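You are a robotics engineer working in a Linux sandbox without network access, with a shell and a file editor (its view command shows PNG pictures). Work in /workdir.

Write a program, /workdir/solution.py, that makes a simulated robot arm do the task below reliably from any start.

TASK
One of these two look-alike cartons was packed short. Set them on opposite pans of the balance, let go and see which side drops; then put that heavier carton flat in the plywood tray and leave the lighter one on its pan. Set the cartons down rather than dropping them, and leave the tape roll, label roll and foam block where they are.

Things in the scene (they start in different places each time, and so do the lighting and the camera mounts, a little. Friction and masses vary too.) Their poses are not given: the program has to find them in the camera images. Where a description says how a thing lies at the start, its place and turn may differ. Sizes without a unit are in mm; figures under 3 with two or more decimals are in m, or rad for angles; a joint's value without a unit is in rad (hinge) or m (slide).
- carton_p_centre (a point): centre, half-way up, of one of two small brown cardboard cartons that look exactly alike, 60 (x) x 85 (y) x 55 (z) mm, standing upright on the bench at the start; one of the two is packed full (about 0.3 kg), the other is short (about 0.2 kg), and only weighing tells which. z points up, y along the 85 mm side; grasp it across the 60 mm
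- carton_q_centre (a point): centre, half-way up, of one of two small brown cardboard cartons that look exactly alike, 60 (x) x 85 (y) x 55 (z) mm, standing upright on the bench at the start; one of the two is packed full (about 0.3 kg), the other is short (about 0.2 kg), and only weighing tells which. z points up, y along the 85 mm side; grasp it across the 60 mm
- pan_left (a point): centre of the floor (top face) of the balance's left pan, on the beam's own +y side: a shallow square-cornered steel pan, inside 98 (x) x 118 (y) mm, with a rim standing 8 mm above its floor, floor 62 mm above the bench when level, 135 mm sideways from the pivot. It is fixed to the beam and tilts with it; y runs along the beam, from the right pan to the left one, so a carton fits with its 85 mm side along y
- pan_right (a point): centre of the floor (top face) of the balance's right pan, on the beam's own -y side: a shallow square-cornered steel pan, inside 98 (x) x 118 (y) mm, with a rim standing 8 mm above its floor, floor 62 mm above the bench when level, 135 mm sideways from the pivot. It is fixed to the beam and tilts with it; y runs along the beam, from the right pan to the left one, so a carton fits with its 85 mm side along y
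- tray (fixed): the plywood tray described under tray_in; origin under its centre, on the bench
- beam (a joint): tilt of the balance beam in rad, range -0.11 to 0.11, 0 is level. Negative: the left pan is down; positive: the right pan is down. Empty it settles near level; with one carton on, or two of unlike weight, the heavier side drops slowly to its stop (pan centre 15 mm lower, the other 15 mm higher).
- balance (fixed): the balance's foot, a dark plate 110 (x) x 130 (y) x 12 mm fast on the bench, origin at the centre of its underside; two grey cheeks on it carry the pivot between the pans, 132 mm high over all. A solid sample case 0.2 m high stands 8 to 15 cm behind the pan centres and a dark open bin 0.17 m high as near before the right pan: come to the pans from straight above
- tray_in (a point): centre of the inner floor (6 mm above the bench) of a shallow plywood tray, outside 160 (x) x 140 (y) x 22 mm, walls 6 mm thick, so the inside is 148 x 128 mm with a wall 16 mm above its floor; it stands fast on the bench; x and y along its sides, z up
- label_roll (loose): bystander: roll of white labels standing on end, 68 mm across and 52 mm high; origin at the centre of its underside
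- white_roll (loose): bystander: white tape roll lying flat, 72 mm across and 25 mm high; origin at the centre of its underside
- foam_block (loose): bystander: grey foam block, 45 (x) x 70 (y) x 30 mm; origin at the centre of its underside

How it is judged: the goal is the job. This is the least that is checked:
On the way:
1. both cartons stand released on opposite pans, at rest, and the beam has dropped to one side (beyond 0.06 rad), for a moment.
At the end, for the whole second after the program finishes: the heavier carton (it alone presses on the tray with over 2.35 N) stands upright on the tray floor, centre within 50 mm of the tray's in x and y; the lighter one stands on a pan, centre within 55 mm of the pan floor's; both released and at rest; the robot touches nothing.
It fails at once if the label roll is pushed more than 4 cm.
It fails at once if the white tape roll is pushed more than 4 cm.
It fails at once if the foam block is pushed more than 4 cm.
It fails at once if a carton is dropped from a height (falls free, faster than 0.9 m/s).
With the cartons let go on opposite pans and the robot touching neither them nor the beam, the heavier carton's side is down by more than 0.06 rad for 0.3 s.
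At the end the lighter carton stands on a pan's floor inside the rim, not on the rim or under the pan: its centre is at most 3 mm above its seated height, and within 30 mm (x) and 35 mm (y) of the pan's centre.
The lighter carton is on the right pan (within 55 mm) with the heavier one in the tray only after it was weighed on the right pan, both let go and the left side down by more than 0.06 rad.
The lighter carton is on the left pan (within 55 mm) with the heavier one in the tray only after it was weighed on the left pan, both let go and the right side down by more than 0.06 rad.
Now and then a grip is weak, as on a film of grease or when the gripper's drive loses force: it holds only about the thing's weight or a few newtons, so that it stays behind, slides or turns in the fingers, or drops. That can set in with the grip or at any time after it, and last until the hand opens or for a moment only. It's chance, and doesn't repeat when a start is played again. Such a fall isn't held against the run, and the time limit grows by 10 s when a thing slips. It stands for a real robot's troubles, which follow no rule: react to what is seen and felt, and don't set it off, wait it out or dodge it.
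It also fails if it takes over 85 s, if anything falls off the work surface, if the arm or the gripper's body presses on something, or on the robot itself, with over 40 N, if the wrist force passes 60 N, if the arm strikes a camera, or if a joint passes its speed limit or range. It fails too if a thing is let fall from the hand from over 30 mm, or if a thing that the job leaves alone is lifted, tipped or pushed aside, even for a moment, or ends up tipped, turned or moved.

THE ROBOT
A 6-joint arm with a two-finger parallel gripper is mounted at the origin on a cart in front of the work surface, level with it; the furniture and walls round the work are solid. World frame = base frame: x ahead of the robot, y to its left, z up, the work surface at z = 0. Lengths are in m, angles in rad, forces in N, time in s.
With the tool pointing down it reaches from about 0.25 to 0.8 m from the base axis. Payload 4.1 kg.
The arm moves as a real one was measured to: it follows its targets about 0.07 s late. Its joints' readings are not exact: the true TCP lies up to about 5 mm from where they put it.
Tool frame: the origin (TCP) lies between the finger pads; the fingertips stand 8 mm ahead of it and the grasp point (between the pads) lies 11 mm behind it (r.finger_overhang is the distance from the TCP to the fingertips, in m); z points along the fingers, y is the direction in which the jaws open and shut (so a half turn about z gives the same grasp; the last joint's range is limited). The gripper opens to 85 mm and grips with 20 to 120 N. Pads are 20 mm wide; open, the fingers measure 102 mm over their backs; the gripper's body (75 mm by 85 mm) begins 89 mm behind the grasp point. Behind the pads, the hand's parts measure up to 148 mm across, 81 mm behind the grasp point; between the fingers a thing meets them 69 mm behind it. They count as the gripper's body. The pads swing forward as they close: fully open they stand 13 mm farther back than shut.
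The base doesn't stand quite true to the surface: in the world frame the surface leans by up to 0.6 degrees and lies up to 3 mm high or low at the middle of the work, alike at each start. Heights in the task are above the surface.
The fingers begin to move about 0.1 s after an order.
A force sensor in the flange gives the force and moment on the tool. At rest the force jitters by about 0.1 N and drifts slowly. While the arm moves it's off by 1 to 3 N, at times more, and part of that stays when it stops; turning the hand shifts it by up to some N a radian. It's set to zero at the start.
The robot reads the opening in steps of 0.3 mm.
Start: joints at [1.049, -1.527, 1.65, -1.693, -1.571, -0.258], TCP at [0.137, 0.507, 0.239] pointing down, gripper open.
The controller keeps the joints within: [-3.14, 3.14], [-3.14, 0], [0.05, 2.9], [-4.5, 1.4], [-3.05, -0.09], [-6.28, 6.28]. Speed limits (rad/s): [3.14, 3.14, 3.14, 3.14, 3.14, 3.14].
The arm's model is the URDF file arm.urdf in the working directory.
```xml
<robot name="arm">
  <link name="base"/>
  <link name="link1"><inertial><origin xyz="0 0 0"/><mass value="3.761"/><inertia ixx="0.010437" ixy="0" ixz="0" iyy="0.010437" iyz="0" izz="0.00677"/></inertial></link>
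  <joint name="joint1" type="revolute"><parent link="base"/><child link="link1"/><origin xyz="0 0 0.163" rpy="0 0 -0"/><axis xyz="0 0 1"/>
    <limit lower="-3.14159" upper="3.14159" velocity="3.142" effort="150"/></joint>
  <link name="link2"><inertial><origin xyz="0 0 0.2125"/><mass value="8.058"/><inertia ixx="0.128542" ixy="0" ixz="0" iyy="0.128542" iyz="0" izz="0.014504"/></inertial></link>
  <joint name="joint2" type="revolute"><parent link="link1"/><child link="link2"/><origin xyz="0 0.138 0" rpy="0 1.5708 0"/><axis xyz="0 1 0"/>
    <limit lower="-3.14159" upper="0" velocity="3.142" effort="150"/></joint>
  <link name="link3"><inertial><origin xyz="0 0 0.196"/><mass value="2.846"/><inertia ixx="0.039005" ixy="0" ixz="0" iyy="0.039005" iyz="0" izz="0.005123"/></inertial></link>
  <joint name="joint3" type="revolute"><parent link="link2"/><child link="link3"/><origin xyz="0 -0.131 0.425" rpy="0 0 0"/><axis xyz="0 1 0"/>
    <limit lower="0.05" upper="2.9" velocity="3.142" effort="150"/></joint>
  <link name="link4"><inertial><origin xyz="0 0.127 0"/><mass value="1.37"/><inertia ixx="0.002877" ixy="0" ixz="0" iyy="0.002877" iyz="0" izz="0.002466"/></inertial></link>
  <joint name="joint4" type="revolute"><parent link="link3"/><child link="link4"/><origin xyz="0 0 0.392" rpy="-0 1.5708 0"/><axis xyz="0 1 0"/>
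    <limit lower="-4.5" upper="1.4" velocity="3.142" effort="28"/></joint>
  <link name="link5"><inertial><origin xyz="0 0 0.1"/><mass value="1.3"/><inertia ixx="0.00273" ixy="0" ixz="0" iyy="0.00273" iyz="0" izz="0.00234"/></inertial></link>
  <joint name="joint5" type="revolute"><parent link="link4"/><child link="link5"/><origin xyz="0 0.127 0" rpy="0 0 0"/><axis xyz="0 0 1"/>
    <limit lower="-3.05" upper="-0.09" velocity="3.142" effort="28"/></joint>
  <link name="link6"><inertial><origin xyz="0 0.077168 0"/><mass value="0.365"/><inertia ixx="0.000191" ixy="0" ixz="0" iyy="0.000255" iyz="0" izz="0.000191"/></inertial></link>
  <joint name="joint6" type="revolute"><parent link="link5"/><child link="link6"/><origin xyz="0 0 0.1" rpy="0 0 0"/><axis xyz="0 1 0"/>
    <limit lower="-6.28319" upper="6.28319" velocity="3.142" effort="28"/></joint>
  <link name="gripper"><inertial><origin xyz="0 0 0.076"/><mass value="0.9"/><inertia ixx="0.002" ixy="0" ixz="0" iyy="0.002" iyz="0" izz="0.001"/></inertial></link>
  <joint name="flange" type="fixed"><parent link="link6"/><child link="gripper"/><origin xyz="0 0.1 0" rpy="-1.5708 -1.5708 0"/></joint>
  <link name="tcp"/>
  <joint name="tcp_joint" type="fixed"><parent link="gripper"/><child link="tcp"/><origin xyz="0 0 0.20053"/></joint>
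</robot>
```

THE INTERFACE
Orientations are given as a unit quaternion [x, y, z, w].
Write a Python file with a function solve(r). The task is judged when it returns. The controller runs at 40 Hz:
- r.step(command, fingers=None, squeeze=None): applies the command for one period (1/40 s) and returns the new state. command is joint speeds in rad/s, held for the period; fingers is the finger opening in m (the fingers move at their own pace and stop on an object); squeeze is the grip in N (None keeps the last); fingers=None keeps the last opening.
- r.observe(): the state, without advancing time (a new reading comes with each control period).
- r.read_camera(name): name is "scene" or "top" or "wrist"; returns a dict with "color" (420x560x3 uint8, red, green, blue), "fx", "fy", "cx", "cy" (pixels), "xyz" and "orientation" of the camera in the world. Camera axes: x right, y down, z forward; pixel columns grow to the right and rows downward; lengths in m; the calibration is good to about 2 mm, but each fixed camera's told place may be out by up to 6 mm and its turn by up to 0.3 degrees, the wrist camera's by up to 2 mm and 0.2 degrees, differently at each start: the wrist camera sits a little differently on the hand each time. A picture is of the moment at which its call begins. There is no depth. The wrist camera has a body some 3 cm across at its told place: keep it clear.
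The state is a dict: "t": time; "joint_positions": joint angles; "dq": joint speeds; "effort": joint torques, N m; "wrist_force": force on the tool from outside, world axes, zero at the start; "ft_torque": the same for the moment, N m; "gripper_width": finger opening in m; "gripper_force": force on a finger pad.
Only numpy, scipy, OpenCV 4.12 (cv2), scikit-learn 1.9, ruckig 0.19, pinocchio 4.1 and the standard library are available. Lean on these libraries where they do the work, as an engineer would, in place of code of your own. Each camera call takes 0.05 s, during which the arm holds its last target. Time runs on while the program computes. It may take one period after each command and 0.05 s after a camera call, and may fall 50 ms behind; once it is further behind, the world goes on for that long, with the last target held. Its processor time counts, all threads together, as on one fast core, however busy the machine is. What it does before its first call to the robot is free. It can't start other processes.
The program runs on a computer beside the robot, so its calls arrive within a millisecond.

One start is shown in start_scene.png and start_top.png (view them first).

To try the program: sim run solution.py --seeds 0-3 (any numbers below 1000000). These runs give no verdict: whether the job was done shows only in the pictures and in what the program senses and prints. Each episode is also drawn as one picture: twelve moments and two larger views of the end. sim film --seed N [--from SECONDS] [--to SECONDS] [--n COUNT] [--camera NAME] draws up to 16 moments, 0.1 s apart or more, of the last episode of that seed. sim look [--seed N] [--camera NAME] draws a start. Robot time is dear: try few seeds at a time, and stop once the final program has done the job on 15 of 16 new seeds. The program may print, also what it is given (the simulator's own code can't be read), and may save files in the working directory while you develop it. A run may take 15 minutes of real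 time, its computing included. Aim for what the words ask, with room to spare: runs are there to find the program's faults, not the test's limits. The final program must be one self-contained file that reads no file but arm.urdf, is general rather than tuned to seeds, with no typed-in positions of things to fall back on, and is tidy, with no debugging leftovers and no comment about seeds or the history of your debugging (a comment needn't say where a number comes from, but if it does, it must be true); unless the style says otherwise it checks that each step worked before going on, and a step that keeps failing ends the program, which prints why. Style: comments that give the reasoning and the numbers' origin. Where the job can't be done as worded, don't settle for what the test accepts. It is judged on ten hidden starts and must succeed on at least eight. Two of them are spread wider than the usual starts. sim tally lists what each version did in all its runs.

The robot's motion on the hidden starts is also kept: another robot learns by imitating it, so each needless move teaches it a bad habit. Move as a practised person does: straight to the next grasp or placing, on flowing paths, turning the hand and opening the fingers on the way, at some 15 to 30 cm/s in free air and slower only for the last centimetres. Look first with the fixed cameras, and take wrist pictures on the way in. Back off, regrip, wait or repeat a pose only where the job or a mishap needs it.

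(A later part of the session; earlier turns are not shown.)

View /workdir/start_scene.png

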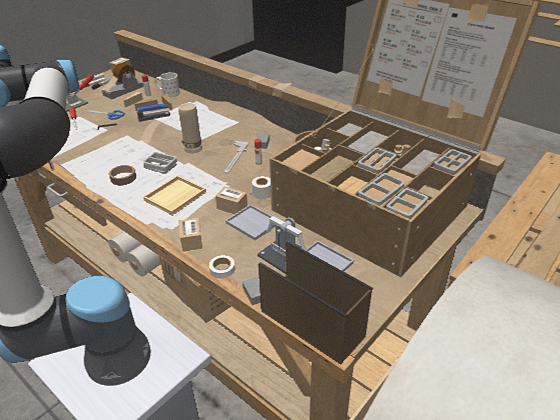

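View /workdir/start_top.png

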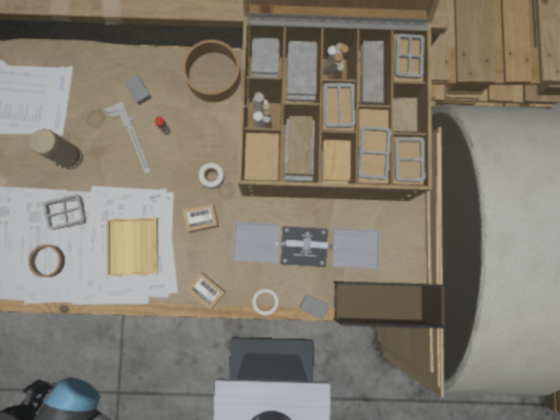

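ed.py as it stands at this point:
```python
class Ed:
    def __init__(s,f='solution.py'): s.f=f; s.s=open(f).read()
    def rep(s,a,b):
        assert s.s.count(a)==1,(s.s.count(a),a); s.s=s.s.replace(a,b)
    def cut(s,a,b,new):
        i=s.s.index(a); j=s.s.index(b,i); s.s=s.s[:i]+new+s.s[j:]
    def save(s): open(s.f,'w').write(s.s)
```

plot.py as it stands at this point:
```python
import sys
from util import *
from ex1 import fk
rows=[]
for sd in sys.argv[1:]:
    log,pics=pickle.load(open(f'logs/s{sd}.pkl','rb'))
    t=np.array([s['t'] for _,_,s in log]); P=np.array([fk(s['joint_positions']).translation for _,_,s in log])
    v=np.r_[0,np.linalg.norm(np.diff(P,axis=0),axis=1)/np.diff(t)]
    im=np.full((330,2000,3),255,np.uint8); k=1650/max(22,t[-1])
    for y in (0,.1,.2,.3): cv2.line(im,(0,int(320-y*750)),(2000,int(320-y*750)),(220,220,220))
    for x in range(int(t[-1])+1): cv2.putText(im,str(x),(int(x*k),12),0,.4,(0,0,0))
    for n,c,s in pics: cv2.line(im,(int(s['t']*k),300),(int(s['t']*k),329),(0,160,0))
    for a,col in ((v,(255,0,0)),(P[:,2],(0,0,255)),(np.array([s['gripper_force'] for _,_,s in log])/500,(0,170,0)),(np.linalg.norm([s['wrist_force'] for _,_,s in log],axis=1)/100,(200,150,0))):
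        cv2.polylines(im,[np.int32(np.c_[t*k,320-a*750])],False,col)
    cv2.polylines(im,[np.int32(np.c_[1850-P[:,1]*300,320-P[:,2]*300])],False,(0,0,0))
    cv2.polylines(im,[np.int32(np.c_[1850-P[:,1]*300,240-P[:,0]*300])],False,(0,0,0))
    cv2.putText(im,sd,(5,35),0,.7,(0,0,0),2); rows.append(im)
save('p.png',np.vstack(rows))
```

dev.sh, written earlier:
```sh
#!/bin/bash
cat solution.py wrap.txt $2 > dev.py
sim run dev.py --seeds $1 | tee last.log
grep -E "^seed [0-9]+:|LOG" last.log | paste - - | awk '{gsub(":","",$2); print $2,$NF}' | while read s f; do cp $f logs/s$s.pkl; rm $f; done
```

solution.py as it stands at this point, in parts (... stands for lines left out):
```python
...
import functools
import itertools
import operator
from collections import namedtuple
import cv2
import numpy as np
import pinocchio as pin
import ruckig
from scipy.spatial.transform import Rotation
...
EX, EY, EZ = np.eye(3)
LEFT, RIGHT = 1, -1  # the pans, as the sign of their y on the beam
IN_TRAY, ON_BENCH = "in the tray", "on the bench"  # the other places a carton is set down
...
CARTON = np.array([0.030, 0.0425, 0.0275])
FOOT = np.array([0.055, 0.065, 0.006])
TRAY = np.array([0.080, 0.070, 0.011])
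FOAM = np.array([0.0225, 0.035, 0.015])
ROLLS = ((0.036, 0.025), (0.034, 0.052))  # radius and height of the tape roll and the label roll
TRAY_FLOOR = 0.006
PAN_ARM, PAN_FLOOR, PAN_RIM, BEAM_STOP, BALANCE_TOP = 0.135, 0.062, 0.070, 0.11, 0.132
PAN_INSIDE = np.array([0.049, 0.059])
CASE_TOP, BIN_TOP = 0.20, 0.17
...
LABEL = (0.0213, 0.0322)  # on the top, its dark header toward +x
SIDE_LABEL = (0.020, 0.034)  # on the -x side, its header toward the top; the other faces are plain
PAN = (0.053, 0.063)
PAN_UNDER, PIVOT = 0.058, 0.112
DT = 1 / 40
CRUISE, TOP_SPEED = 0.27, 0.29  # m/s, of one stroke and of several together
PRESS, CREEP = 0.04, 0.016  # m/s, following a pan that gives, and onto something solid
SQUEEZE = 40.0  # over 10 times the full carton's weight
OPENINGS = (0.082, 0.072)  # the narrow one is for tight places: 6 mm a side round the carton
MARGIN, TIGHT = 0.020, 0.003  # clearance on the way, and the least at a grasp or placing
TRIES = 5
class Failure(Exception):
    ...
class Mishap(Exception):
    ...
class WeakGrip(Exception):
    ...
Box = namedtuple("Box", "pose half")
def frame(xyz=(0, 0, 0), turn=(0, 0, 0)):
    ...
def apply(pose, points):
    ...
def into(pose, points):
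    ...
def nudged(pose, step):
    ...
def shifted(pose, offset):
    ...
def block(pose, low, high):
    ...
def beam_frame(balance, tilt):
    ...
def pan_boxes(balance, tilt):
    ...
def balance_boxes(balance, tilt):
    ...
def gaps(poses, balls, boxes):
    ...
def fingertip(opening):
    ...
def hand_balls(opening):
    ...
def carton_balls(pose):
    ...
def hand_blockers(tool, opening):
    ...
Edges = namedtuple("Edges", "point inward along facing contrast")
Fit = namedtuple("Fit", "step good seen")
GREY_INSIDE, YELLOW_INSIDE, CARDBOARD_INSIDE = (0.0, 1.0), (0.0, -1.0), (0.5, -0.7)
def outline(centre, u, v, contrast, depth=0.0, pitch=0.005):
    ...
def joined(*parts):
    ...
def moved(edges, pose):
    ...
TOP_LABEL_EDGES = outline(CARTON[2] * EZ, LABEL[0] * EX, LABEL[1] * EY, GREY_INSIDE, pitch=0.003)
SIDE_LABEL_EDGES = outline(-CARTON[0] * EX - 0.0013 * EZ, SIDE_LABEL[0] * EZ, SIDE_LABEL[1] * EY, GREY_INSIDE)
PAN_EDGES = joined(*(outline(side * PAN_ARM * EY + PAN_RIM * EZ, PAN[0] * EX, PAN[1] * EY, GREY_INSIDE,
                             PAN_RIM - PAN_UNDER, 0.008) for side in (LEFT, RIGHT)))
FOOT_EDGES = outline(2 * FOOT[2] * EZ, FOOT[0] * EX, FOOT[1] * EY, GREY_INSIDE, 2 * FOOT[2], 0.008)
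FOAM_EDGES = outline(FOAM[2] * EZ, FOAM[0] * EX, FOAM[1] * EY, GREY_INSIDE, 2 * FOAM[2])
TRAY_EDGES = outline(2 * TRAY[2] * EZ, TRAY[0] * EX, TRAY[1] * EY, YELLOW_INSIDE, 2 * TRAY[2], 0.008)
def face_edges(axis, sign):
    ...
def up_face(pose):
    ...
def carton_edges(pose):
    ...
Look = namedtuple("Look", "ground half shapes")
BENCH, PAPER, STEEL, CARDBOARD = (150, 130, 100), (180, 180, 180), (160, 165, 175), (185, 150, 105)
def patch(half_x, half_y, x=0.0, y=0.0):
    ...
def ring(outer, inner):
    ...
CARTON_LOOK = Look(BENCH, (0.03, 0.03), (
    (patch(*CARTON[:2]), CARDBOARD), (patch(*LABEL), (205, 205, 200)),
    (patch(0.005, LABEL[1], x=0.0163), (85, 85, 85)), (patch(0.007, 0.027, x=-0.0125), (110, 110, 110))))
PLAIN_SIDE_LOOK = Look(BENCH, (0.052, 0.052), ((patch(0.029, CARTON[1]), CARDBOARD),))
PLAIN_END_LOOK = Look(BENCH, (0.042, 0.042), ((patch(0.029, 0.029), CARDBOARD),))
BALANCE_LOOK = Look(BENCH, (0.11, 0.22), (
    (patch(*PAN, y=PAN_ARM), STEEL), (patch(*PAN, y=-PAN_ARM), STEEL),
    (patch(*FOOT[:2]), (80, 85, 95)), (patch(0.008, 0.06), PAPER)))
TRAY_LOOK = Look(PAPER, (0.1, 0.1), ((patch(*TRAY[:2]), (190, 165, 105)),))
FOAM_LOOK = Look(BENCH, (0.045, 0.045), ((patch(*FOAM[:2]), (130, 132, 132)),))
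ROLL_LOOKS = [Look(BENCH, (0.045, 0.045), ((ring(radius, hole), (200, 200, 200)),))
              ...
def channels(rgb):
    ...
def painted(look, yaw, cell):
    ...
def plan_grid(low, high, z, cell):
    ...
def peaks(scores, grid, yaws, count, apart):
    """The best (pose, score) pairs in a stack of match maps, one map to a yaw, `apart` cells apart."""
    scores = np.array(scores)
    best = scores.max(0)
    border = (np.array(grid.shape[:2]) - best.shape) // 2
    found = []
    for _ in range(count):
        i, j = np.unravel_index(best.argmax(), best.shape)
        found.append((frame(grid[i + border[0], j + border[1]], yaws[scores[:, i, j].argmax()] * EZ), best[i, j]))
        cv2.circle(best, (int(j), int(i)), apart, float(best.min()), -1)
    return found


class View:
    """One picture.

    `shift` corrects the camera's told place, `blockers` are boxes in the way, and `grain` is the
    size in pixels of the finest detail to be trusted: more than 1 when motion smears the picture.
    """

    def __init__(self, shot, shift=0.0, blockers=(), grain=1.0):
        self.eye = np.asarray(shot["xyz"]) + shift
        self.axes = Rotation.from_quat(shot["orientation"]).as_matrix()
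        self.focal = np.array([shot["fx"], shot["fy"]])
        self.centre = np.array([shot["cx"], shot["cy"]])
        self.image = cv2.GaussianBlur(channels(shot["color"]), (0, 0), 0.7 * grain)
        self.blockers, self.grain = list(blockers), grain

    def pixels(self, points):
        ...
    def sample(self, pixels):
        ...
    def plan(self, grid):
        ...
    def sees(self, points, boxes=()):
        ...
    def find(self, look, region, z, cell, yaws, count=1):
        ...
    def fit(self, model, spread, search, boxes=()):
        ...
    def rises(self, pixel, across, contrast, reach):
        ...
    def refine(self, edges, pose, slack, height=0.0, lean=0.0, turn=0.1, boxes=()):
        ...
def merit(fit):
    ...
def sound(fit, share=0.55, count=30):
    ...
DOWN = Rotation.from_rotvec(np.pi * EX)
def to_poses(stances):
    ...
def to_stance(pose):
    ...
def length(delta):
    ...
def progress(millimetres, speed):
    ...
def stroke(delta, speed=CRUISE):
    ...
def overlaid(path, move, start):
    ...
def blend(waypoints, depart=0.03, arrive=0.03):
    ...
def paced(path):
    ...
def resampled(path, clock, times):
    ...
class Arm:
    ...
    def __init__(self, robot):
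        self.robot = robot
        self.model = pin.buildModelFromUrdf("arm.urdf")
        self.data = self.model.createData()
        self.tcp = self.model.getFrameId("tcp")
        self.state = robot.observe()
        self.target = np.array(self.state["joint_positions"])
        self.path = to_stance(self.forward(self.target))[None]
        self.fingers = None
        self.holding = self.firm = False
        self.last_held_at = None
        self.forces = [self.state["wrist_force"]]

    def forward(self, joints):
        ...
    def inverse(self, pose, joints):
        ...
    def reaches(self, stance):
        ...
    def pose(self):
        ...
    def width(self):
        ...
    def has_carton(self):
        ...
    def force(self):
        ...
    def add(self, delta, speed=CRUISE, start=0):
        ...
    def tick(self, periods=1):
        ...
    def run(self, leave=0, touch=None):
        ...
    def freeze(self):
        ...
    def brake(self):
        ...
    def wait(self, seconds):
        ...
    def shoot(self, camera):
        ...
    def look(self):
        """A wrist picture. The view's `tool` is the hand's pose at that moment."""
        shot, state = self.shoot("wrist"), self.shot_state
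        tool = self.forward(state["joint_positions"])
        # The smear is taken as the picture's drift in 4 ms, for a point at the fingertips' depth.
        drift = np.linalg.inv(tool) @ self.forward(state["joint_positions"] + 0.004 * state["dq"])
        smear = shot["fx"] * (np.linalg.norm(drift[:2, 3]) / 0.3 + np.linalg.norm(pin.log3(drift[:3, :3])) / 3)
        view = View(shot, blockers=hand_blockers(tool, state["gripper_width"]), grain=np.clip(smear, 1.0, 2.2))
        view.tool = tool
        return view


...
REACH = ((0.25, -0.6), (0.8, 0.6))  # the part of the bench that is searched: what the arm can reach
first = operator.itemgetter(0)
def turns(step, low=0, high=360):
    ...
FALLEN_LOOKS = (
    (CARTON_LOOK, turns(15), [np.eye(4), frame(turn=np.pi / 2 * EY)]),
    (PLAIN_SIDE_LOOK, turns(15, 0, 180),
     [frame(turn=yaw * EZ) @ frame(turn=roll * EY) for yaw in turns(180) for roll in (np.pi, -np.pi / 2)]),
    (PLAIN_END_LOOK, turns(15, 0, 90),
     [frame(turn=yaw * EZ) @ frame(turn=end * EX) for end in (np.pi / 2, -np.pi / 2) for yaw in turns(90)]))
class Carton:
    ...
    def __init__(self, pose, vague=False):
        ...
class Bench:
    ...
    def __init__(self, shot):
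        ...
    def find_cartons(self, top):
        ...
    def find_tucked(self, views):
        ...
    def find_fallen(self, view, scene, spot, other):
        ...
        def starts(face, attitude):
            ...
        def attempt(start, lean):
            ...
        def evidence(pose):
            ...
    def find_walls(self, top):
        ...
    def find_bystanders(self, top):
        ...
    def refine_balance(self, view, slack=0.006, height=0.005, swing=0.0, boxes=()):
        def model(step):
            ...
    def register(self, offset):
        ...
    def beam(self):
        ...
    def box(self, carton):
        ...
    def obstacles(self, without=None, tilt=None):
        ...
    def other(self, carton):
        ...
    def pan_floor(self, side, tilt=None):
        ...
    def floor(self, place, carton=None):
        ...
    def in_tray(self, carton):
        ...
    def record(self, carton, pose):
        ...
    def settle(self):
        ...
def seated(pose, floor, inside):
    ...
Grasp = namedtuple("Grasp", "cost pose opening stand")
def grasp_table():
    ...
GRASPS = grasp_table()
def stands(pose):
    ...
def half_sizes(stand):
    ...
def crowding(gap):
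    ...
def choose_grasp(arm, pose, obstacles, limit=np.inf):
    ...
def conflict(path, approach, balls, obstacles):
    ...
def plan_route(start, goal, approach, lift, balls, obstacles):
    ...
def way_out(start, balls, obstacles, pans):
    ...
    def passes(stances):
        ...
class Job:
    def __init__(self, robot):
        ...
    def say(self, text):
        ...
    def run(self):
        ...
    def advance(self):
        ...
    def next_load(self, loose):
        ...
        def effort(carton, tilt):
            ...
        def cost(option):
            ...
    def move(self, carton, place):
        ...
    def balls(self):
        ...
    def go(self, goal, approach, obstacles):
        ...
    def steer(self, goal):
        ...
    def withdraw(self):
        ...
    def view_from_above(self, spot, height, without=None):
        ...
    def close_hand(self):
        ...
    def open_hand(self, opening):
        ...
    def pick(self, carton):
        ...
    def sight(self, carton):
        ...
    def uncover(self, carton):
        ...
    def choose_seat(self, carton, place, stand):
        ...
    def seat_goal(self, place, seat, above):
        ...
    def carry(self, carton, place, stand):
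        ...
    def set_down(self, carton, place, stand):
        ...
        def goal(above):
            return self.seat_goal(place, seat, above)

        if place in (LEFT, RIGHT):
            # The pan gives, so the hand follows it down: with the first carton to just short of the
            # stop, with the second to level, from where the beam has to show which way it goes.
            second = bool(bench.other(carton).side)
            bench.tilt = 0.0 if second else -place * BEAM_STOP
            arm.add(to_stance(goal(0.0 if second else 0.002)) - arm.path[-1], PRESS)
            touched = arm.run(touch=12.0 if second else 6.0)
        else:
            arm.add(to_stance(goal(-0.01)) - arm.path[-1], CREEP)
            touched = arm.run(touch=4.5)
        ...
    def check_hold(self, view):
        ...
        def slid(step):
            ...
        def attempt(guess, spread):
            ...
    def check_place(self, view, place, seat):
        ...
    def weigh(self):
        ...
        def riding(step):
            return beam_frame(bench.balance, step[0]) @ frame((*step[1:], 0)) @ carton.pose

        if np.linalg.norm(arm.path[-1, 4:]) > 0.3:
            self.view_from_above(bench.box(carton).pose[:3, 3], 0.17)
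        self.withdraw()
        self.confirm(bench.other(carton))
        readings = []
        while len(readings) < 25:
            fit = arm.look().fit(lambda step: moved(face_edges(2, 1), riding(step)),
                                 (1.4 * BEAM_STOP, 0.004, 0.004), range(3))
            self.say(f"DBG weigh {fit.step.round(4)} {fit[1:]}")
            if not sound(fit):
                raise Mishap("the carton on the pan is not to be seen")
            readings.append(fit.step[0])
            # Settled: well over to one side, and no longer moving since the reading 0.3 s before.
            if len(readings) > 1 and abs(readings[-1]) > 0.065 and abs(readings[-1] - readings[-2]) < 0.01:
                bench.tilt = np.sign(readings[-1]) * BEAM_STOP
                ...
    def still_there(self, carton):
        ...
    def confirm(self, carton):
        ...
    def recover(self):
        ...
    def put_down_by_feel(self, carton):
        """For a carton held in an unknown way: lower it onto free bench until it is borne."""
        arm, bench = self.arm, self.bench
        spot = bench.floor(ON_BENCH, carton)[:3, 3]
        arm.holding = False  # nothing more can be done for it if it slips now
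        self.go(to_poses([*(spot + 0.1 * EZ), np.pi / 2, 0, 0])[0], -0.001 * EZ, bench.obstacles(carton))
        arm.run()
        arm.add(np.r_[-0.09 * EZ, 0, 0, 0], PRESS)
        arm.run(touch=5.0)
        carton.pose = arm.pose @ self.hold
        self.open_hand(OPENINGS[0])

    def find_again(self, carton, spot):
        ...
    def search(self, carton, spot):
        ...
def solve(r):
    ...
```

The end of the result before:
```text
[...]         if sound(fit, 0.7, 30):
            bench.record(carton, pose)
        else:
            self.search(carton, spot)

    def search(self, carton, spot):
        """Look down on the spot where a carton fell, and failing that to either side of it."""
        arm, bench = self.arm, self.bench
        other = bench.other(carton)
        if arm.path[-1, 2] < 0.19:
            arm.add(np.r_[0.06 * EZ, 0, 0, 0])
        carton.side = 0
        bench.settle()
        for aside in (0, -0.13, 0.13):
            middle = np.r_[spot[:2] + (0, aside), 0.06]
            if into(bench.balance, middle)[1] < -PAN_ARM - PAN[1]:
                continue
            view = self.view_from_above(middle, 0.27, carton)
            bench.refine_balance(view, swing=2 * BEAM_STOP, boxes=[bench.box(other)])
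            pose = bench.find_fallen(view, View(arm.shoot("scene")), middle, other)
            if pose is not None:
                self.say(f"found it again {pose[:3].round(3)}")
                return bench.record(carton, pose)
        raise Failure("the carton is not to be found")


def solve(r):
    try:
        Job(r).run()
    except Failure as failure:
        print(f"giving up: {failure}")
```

```bash
cd /workdir && cp solution.py v10.py && python - <<'E'
from ed import Ed
e=Ed()
e.rep('''        self.last_held_at = None
''','''        self.last_held_at = None
        self.shot_state = self.state  # the state at the moment of the last picture
''')
e.rep('''    `shift` corrects the camera's told place, `blockers` are boxes in the way, and `grain` is the
    size in pixels of the finest detail to be trusted: more than 1 when motion smears the picture.
    """

    def __init__(self, shot, shift=0.0, blockers=(), grain=1.0):''','''    `shift` corrects the camera's told place, `blockers` are boxes in the way, and `grain` is the
    size in pixels of the finest detail to be trusted: more than 1 when motion smears the picture.
    For a wrist picture, `tool` is the hand's pose at that moment.
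    """

    def __init__(self, shot, shift=0.0, blockers=(), grain=1.0, tool=None):''')
e.rep("self.blockers, self.grain = list(blockers), grain","self.blockers, self.grain, self.tool = list(blockers), grain, tool")
e.rep('''        """A wrist picture. The view's `tool` is the hand's pose at that moment."""
        shot, state = self.shoot("wrist"), self.shot_state
''','''        """A wrist picture, as a view."""
        shot = self.shoot("wrist")
        state = self.shot_state
''')
e.rep('''        view = View(shot, blockers=hand_blockers(tool, state["gripper_width"]), grain=np.clip(smear, 1.0, 2.2))
        view.tool = tool
        return view
''','''        return View(shot, 0.0, hand_blockers(tool, state["gripper_width"]), np.clip(smear, 1.0, 2.2), tool)
''')
e.rep('''        arm.holding = False  # nothing more can be done for it if it slips now
        self.go(to_poses([*(spot + 0.1 * EZ), np.pi / 2, 0, 0])[0], -0.001 * EZ, bench.obstacles(carton))
''','''        self.go(to_poses([*(spot + 0.1 * EZ), np.pi / 2, 0, 0])[0], -0.001 * EZ, bench.obstacles(carton))
        arm.holding = False  # nothing more can be done for it if it slips now
''')
e.save()
E
./dev.sh 43,44
```

```text
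seed 43: ran (21.1 s, 0.2 s of it while the program computed)
  peaks (forces smoothed over 0.04 s; joint_speed as a share of its limit): {'wrist_N': 11.27, 'joint_speed': 0.57}
  printed:
      0.0 s  DBG grasp 0.27 [ 0.427  0.151  0.022  1.172 -0.    -0.   ] 0.082
      2.0 s  DBG sight [ 0.0067 -0.0033 -0.0062  0.      0.      0.0173] (87, 91) [0.389 0.198 0.129]
      3.0 s  grasped a carton
      3.0 s  DBG seat 0.50 [0.     0.002  0.0275] 0.082 [ 0.546 -0.101  0.078  1.691 -0.    -0.   ]
      4.6 s  DBG hold [ 0.0001 -0.0001 -0.0035 -0.002 ] (94, 99)
      4.6 s  DBG balance True [ 0.0005 -0.002   0.0002] -0.001
      5.5 s  DBG touch True [0.0001 0.0009 0.005 ]
      5.8 s  DBG released [-0.0003  0.001  -0.0001 -0.0203 -0.0291  0.0049] (114, 116) [0.     0.0033 0.0326]
      5.8 s  set it on the left pan
      5.8 s  DBG grasp 1.35 [ 0.576  0.25   0.016  0.282  0.    -0.   ] 0.082
      7.5 s  DBG sight [-0.0029  0.005   0.0049 -0.      0.     -0.0028] (97, 128) [0.571 0.187 0.109]
      8.4 s  grasped a carton
      8.4 s  DBG seat 1.42 [ 0.     -0.002   0.0275] 0.082 [ 0.581 -0.377  0.094  1.698 -0.109 -0.014]
     11.4 s  DBG hold [-0.0013 -0.0001  0.0011  0.0013] (96, 100)
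     11.4 s  DBG balance True [-0.0035 -0.0006  0.0003] -0.110
     12.3 s  DBG touch False [-0.     -0.      0.0003]
     12.6 s  DBG released [ 0.0003  0.0008 -0.0034  0.0468 -0.0191  0.0056] (111, 116) [ 0.0004 -0.0012  0.0244]
     12.6 s  set it on the right pan
     13.3 s  DBG confirm top [ 0.0065  0.0004  0.     -0.      0.     -0.0166] (128, 128)
     13.3 s  DBG weigh [ 0.0863 -0.0003 -0.0005] (124, 128)
     13.7 s  DBG weigh [ 0.0852 -0.0002 -0.0006] (124, 128)
     13.7 s  the right pan is down (+0.085 rad)
     13.7 s  DBG grasp 0.09 [ 0.577 -0.373  0.067  1.706  0.084  0.011] 0.082
     13.8 s  DBG sight [ 0.      0.      0.0001  0.     -0.     -0.0005] (124, 128) [ 0.577 -0.374  0.14 ]
     14.7 s  grasped a carton
     14.7 s  DBG seat 0.12 [0.     0.     0.0275] 0.082 [ 0.537  0.413  0.022  1.796 -0.    -0.   ]
     18.2 s  DBG hold [ 0.0001 -0.0003  0.0005  0.001 ] (94, 100)
     18.2 s  DBG tray [-0.0027  0.0037  0.0027 -0.     -0.      0.0119] (49, 49)
     18.8 s  DBG touch True [-0.0002 -0.      0.0011]
     19.1 s  DBG released [-0.0004  0.0001 -0.0001 -0.009  -0.0175  0.0039] (103, 116) [-0.0005  0.0002  0.0285]
     19.1 s  set it in the tray
     19.8 s  DBG confirm top [ 0.0056  0.0016 -0.     -0.      0.     -0.013 ] (128, 128)
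     19.8 s  done
    LOG logs/1799219163303986443.pkl
seed 44: ran (21.75 s, 0.17 s of it while the program computed)
  peaks (forces smoothed over 0.04 s; joint_speed as a share of its limit): {'wrist_N': 12.64, 'joint_speed': 0.32}
  printed:
      0.0 s  DBG grasp 0.42 [ 0.574  0.245  0.022  1.86  -0.     0.   ] 0.082
      2.2 s  DBG sight [ 0.0006 -0.0006 -0.0008  0.      0.      0.0157] (91, 93) [0.521 0.276 0.127]
      3.1 s  grasped a carton
      3.1 s  DBG seat 0.35 [0.     0.002  0.0275] 0.082 [ 0.555 -0.071  0.084  1.523 -0.     0.   ]
      4.9 s  DBG hold [ 0.0007 -0.0014  0.0004 -0.004 ] (101, 103)
      4.9 s  DBG balance True [ 0.0001 -0.0043  0.0004] -0.001
      5.9 s  DBG touch False [-0.0002  0.0005  0.002 ]
      6.2 s  DBG released [ 0.0003 -0.0002 -0.0012 -0.0116 -0.0272  0.0082] (115, 116) [0.0001 0.0022 0.0284]
      6.2 s  set it on the left pan
      6.2 s  DBG grasp 0.10 [ 0.681  0.243  0.022  1.448 -0.     0.   ] 0.082
      7.9 s  DBG sight [-0.0014  0.0021 -0.0004 -0.      0.      0.0198] (93, 124) [0.627 0.2   0.114]
      8.8 s  grasped a carton
      8.8 s  DBG seat 0.13 [ 0.     -0.002   0.0275] 0.082 [ 0.543 -0.351  0.099  1.53  -0.11   0.004]
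     11.7 s  DBG hold [-0.0015 -0.0014 -0.0002 -0.0023] (102, 104)
     11.7 s  DBG balance True [-0.0018 -0.0015 -0.0017] -0.110
     12.7 s  DBG touch False [-0.     -0.      0.0004]
     12.9 s  DBG released [ 0.0008 -0.0009  0.0104 -0.0643 -0.0367  0.004 ] (98, 98) [ 0.0008 -0.0029  0.0383]
     12.9 s  set it on the right pan
     13.6 s  DBG confirm top [ 0.0028  0.0037 -0.     -0.      0.     -0.0139] (128, 128)
     13.6 s  DBG weigh [-0.1219 -0.0007 -0.0014] (128, 128)
     14.0 s  DBG weigh [-0.1222 -0.0007 -0.0014] (128, 128)
     14.0 s  the left pan is down (-0.122 rad)
     14.0 s  DBG grasp 0.04 [ 0.552 -0.08   0.067  1.538 -0.11   0.004] 0.082
     15.4 s  DBG sight [ 0.0009  0.0021 -0.0001 -0.     -0.     -0.0023] (80, 88) [ 0.55  -0.141  0.166]
     16.3 s  grasped a carton
     16.3 s  DBG seat 0.26 [0.     0.     0.0275] 0.082 [ 0.48   0.428  0.028  1.773 -0.    -0.   ]
     18.8 s  DBG hold [-0.0006 -0.0014 -0.0013 -0.0046] (96, 102)
     18.8 s  DBG tray [-0.0029  0.0019 -0.0014 -0.     -0.      0.0102] (50, 50)
     19.4 s  DBG touch True [-0.0001 -0.0001  0.0008]
     19.7 s  DBG released [-0.0001 -0.0006 -0.     -0.0074 -0.02    0.0005] (94, 116) [-0.0004 -0.0006  0.0283]
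     19.7 s  set it in the tray
     20.4 s  DBG confirm top [ 0.0016  0.006  -0.     -0.      0.     -0.0106] (120, 128)
     20.4 s  done
    LOG logs/1799219169919475889.pkl
seed 43 drawn, picture: /workdir/pics/film_78_43.png
seed 44 drawn, picture: /workdir/pics/film_78_44.png
2 run
```

View /workdir/pics/film_78_43.png

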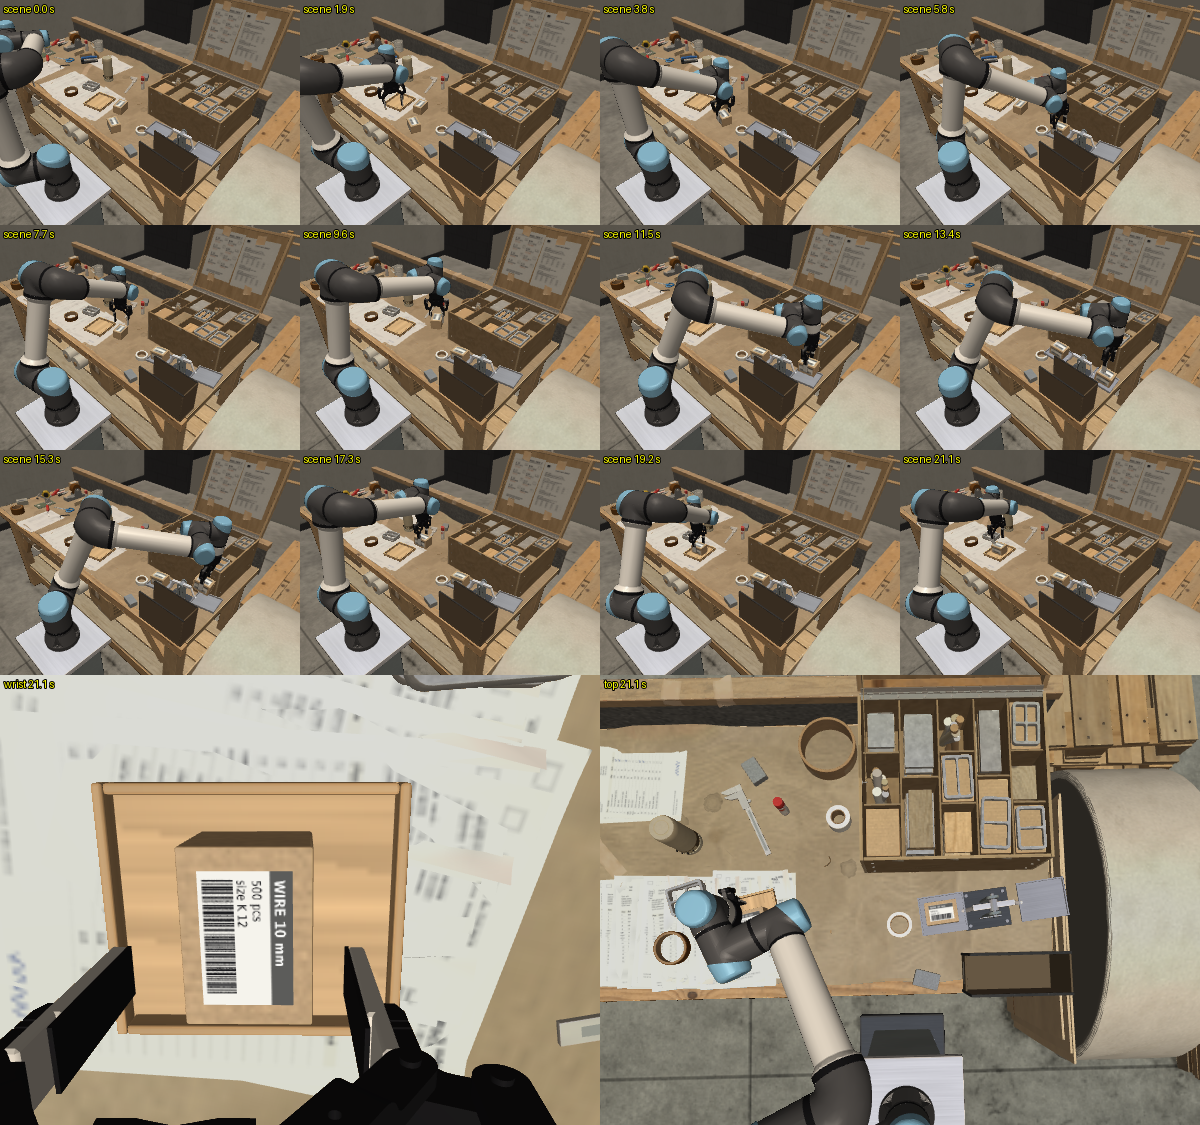

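```bash
cd /workdir && python - <<'E'
from ed import Ed
e=Ed()
e.rep('''            touched = arm.run(touch=12.0 if second else 6.0)
''','''            touched = arm.run(touch=12.0 if second else 6.0)
            if touched and not second:  # the stop, met early, gives the height better than the cameras did
                bench.balance = shifted(bench.balance, min((arm.pose - goal(0.0))[2, 3], 0.006) * EZ)
''')
e.rep('''            # Settled: well over to one side, and no longer moving since the reading 0.3 s before.
            if len(readings) > 1 and abs(readings[-1]) > 0.065 and abs(readings[-1] - readings[-2]) < 0.01:
''','''            # Settled: over to one side, and still since the reading 0.3 s before. A height that is out
            # by 6 mm takes 0.045 rad off the reading, so a small tilt counts too once it has kept for 1.5 s.
            recent = readings[-2:] if abs(readings[-1]) > 0.065 else readings[-6:]
            if len(recent) in (2, 6) and abs(readings[-1]) > 0.03 and np.ptp(recent) < 0.01:
''')
e.rep('''            recent = readings[-2:] if abs(readings[-1]) > 0.065 else readings[-6:]
            if len(recent) in (2, 6) and abs(readings[-1]) > 0.03 and np.ptp(recent) < 0.01:
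''','''            count = 2 if abs(readings[-1]) > 0.065 else 6
            if len(readings) >= count and abs(readings[-1]) > 0.03 and np.ptp(readings[-count:]) < 0.01:
''')
e.save()
E
python plot.py 43 44; ./dev.sh 64-66 drop.txt
```

View /workdir/p.png

```text
seed 64: ran (29.13 s, 3.33 s of it while the program computed)
  peaks (forces smoothed over 0.04 s; joint_speed as a share of its limit): {'wrist_N': 8.81, 'joint_speed': 0.57}
  printed:
    DBG tucked 29451.875
      0.0 s  DBG grasp 0.62 [ 0.675  0.209  0.022  2.063 -0.    -0.   ] 0.082
    PLAN (1, 35)
      2.7 s  DBG sight [-0.0002 -0.0015 -0.0024 -0.     -0.      0.0163] (74, 77) [0.621 0.238 0.125]
      3.6 s  grasped a carton
      3.6 s  DBG seat 1.04 [ 0.004  -0.002   0.0275] 0.082 [ 0.521 -0.158  0.082  1.592  0.     0.   ]
      4.8 s  mishap: the carton slipped out of the fingers
      5.2 s  DBG stayed [-0.0156 -0.0101 -0.0028  0.     -0.      0.0295] (5, 128)
      6.6 s  found it again [[ 0.    -0.056 -0.998  0.637]
     [ 0.     0.998 -0.056  0.131]
     [ 1.    -0.     0.     0.027]]
      6.6 s  DBG grasp 5.17 [ 0.637  0.132  0.018  1.627 -0.436 -0.024] 0.072
      7.9 s  DBG sight [-0.001  -0.0001 -0.0007 -0.     -0.      0.0032] (56, 56) [0.608 0.152 0.147]
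      8.8 s  grasped a carton
      8.8 s  DBG seat 2.36 [0.     0.     0.0425] 0.082 [ 0.582  0.253  0.041 -0.524 -0.567 -0.982]
     11.1 s  DBG hold [0. 0. 0. 0.] (0, 0)
     11.8 s  DBG touch True [-0.     -0.     -0.0002]
     12.1 s  DBG released [-0.0003  0.0012 -0.0015 -0.0062 -0.0093 -0.0036] (46, 46) [-0.0003  0.0012  0.0407]
     12.1 s  set it on the bench
    DBG fallen 26
    DBG fallen 34
     17.2 s  found it again [[-0.847  0.    -0.532  0.573]
     [ 0.532 -0.    -0.847  0.257]
     [-0.    -1.    -0.     0.04 ]]
     17.2 s  DBG grasp 3.51 [ 0.574  0.258  0.032  1.01   0.517 -0.325] 0.082
     18.9 s  DBG sight [-0.0002  0.0009 -0.0027 -0.     -0.      0.0426] (98, 116) [0.548 0.185 0.155]
     19.8 s  grasped a carton
     19.8 s  DBG seat 12.42 [ 0.008  -0.002   0.0275] 0.082 [ 0.53  -0.169  0.086  1.613 -0.959 -0.041]
     22.0 s  DBG hold [ 0.0005 -0.0006 -0.0001  0.0067] (82, 104)
     22.0 s  DBG balance True [-0.0045 -0.0025  0.0018] -0.008
     23.0 s  DBG touch False [-0.0001 -0.0003  0.0023]
     23.2 s  DBG released [-0.0003  0.0032 -0.0029 -0.0005 -0.0091  0.0161] (64, 128) [0.0077 0.0008 0.0265]
     23.2 s  mishap: the carton is not properly in its place
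     23.3 s  DBG stayed [-0.0008  0.0084 -0.0022  0.     -0.      0.0176] (59, 128)
     25.1 s  found it again [[-0.998  0.057  0.01   0.525]
     [-0.057 -0.992 -0.109 -0.159]
     [ 0.004 -0.11   0.994  0.071]]
    DBG tucked 366102.88
     27.2 s  DBG uncover Fit(step=array([ 1.62466208e-03,  3.86277027e-04, -1.25435087e-06, -3.90400047e-09,
            9.28655571e-08,  2.31723720e-02]), good=51, seen=53) [0.54020961 0.14818757 0.02481487] 1.2566370614359172
    giving up: there is no room to grasp the carton
    LOG logs/1799219361883190758.pkl
seed 65: ran (29.39 s, 1.64 s of it while the program computed)
  peaks (forces smoothed over 0.04 s; joint_speed as a share of its limit): {'wrist_N': 11.2, 'joint_speed': 0.48}
  printed:
    DBG tucked 19823.68
      0.0 s  DBG grasp 0.56 [ 0.387  0.227  0.022  0.878  0.    -0.   ] 0.082
    PLAN (2, 76)
      1.8 s  DBG sight [ 0.0013 -0.     -0.0039  0.      0.      0.0155] (99, 102) [0.347 0.272 0.132]
      2.7 s  grasped a carton
      2.7 s  DBG seat 0.83 [ 0.     -0.002   0.0275] 0.082 [ 0.521 -0.191  0.081  1.723  0.     0.   ]
      5.0 s  DBG hold [-0.0015 -0.0012 -0.0011  0.0002] (102, 104)
      5.0 s  DBG balance True [ 0.0014 -0.0044 -0.0005] -0.007
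      6.0 s  DBG touch True [ 0.0002 -0.0005  0.    ]
      6.2 s  DBG released [-0.0002  0.0002  0.0004 -0.0055 -0.0215  0.0009] (114, 114) [-0.     -0.0022  0.0279]
      6.2 s  set it on the right pan
    DBG tucked 317299.72
      8.3 s  DBG uncover Fit(step=array([ 1.41632843e-03, -1.96600559e-04, -5.96179013e-08,  1.63119015e-08,
            4.86866457e-08,  1.25965137e-02]), good=30, seen=30) [0.49865683 0.10239255 0.02567145] -1.4660765716752373
      8.3 s  DBG grasp 5.16 [ 0.54   0.107  0.021  3.259 -0.025  0.208] 0.082
      8.3 s  mishap: there is no clear path
      8.5 s  DBG stayed [ 0.0002 -0.0003 -0.0013  0.      0.      0.0016] (30, 30)
      8.5 s  DBG confirm top [-0.0014  0.0041 -0.      0.      0.     -0.0163] (128, 128)
      8.5 s  DBG grasp 5.06 [ 0.54   0.107  0.019  3.261 -0.025  0.208] 0.082
      8.5 s  mishap: there is no clear path
      8.8 s  DBG stayed [ 0.     -0.0001 -0.0005  0.      0.     -0.0013] (30, 30)
      8.8 s  DBG confirm top [-0.0014  0.0041 -0.      0.      0.     -0.0163] (128, 128)
      8.8 s  DBG grasp 5.06 [ 0.54   0.106  0.019  3.259 -0.025  0.208] 0.082
      8.8 s  mishap: there is no clear path
      9.4 s  DBG stayed [ 0.     -0.0001 -0.0002  0.      0.      0.0007] (30, 30)
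      9.4 s  DBG confirm top [-0.0014  0.0041 -0.      0.      0.     -0.0162] (128, 128)
      9.4 s  DBG grasp 5.06 [ 0.54   0.106  0.019  3.26  -0.025  0.208] 0.082
     11.7 s  DBG sight [ 0.0022  0.0005 -0.0025 -0.      0.      0.0135] (28, 32) [0.54  0.106 0.159]
     11.9 s  DBG sight [ 0.0023  0.0002 -0.0039 -0.      0.      0.0132] (21, 32) [0.539 0.106 0.115]
     12.6 s  grasped a carton
     12.6 s  DBG pull [0.07277422 0.06106482 0.004      0.         0.         0.        ]
     12.6 s  DBG seat 1.57 [0.     0.002  0.0275] 0.082 [0.485 0.038 0.094 1.735 0.315 0.052]
     14.8 s  mishap: the carton slipped out of the fingers
     15.2 s  DBG stayed [-0.0096 -0.0006 -0.0003 -0.     -0.      0.0655] (2, 14)
     16.9 s  found it again [[ 0.714 -0.7   -0.017  0.521]
     [ 0.698  0.708  0.108  0.113]
     [-0.064 -0.089  0.994  0.072]]
     16.9 s  DBG confirm top [ 0.0009 -0.0028  0.     -0.     -0.     -0.0088] (121, 128)
     16.9 s  DBG grasp 5.00 [ 0.529  0.105  0.082  2.348 -0.109 -0.017] 0.082
     18.0 s  DBG sight [ 0.0004  0.0001  0.0026 -0.     -0.      0.0057] (128, 128) [0.523 0.095 0.211]
     19.0 s  grasped a carton
     19.0 s  DBG pull [0.065 0.    0.004 0.    0.    0.   ]
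     19.0 s  DBG seat 0.66 [0.     0.002  0.0275] 0.082 [0.481 0.064 0.11  1.735 0.109 0.018]
     20.7 s  DBG hold [-0.0005 -0.001  -0.0022 -0.0032] (112, 114)
     20.7 s  DBG balance True [ 0.0002  0.0021 -0.0001] 0.110
     21.6 s  DBG touch False [-0.0001  0.      0.0003]
     21.9 s  DBG released [ 0.0001 -0.0003 -0.0012 -0.0118 -0.0235 -0.0057] (128, 128) [0.     0.0018 0.0267]
     21.9 s  set it on the left pan
     22.6 s  DBG confirm top [-0.0005 -0.0024  0.     -0.     -0.     -0.0143] (128, 128)
     22.6 s  DBG weigh [-1.154e-01  1.000e-04 -2.000e-04] (128, 128)
     22.9 s  DBG weigh [-1.156e-01  1.000e-04 -2.000e-04] (128, 128)
     22.9 s  the left pan is down (-0.116 rad)
     22.9 s  DBG grasp 0.11 [ 0.48   0.073  0.067  1.73  -0.114 -0.019] 0.082
     23.5 s  DBG sight [-0.      0.0003  0.0003 -0.     -0.     -0.0026] (128, 128) [0.48  0.073 0.156]
     24.5 s  grasped a carton
     24.5 s  DBG seat 0.20 [0.     0.     0.0275] 0.082 [ 0.542  0.434  0.025  1.562 -0.    -0.   ]
     26.4 s  DBG hold [-0.0004 -0.0012  0.     -0.0022] (97, 103)
     26.4 s  DBG tray [-0.0024  0.002   0.0009 -0.     -0.      0.0107] (50, 50)
     27.1 s  DBG touch True [-0.      0.      0.0006]
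     27.3 s  DBG released [-0.0003 -0.0004  0.0001 -0.0093 -0.0141  0.0034] (96, 116) [-0.0003 -0.0003  0.0282]
     27.3 s  set it in the tray
     28.0 s  DBG confirm top [-0.0014 -0.0001 -0.      0.      0.     -0.018 ] (128, 128)
     28.0 s  done
    LOG logs/1799219377884815026.pkl
seed 66: ran (24.08 s, 0.26 s of it while the program computed)
  peaks (forces smoothed over 0.04 s; joint_speed as a share of its limit): {'wrist_N': 13.61, 'joint_speed': 0.39}
  printed:
      0.0 s  DBG grasp 0.58 [ 0.438  0.11   0.022  2.021 -0.    -0.   ] 0.082
    PLAN (1, 29)
      2.1 s  DBG sight [ 0.0093  0.0019 -0.0027 -0.     -0.     -0.0035] (83, 99) [0.402 0.158 0.128]
      3.0 s  grasped a carton
      3.0 s  DBG seat 0.41 [0.     0.002  0.0275] 0.082 [ 5.380e-01 -1.000e-03  8.200e-02  1.611e+00 -0.000e+00 -0.000e+00]
      4.1 s  mishap: the carton slipped out of the fingers
      4.5 s  DBG stayed [-0.0093 -0.0081  0.0024  0.     -0.     -0.1721] (7, 95)
      6.0 s  found it again [[ 0.975 -0.222 -0.002  0.495]
     [ 0.221  0.969  0.11   0.042]
     [-0.023 -0.107  0.994  0.069]]
      6.0 s  DBG confirm top [ 0.     -0.0001  0.     -0.      0.      0.0045] (128, 128)
      6.0 s  DBG grasp 2.00 [ 0.495  0.043  0.078  1.795 -0.11  -0.002] 0.082
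      6.7 s  DBG sight [ 0.      0.0006  0.004  -0.     -0.      0.0011] (128, 128) [0.494 0.032 0.222]
      7.6 s  grasped a carton
      7.6 s  DBG pull [-0.06108002  0.02223131  0.004       0.          0.          0.        ]
      7.6 s  DBG seat 0.21 [0.     0.002  0.0275] 0.082 [ 0.538 -0.003  0.095  1.622 -0.    -0.   ]
      9.3 s  DBG hold [-0.0003 -0.0018 -0.0008 -0.0037] (109, 117)
      9.3 s  DBG balance True [-0.001  -0.0003 -0.0012] -0.002
     10.3 s  DBG touch True [-0.0001  0.0005  0.    ]
     10.6 s  DBG released [ 0.0003  0.0004  0.0004 -0.003  -0.0173  0.0035] (128, 128) [0.0002 0.0029 0.028 ]
     10.6 s  set it on the left pan
     10.6 s  DBG grasp 0.84 [0.591 0.15  0.02  2.44  0.    0.   ] 0.082
     11.6 s  DBG sight [-0.0014 -0.0002 -0.0004 -0.     -0.      0.0151] (128, 128) [0.571 0.092 0.119]
     12.5 s  grasped a carton
     12.5 s  DBG seat 0.84 [ 0.     -0.002   0.0275] 0.082 [ 0.551 -0.279  0.097  1.622 -0.11  -0.006]
     14.8 s  DBG hold [-0.0011 -0.0017  0.     -0.004 ] (98, 102)
     14.8 s  DBG balance True [-0.0031 -0.001  -0.0005] -0.110
     15.7 s  DBG touch False [-0.0001  0.      0.0002]
     16.0 s  DBG released [-0.      0.0013 -0.0052  0.0367 -0.0168  0.0003] (113, 128) [-0.     -0.0007  0.0226]
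     16.0 s  set it on the right pan
     16.7 s  DBG confirm top [ 0.0048  0.0024  0.     -0.      0.     -0.0061] (128, 128)
     16.7 s  DBG weigh [ 1.067e-01 -1.000e-04  1.000e-04] (122, 128)
     17.0 s  DBG weigh [ 0.1076 -0.      0.    ] (122, 128)
     17.0 s  the right pan is down (+0.108 rad)
     17.0 s  DBG grasp 0.05 [ 0.547 -0.274  0.067  1.618  0.108  0.005] 0.082
     17.2 s  DBG sight [-0.     -0.0001 -0.0002 -0.     -0.     -0.0005] (119, 128) [ 0.549 -0.277  0.141]
     18.1 s  grasped a carton
     18.1 s  DBG seat 0.20 [0.     0.     0.0275] 0.082 [ 0.518  0.437  0.026  1.452 -0.     0.   ]
     21.3 s  DBG hold [ 0.0003 -0.0017  0.0007 -0.0033] (95, 103)
     21.3 s  DBG tray [-0.0025  0.0022 -0.0011 -0.     -0.      0.0088] (48, 48)
     21.8 s  DBG touch True [-0.0004 -0.      0.0035]
     22.0 s  DBG released [-0.0004 -0.0006 -0.0031 -0.0024 -0.0159  0.0018] (101, 128) [0.0008 0.0007 0.0279]
     22.0 s  set it in the tray
     22.7 s  DBG confirm top [ 0.0041  0.0022 -0.     -0.      0.     -0.0083] (128, 128)
     22.7 s  done
    LOG logs/1799219357649313726.pkl
seed 64 drawn, picture: /workdir/pics/film_81_64.png
seed 65 drawn, picture: /workdir/pics/film_81_65.png
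seed 66 drawn, picture: /workdir/pics/film_81_66.png
3 run
```

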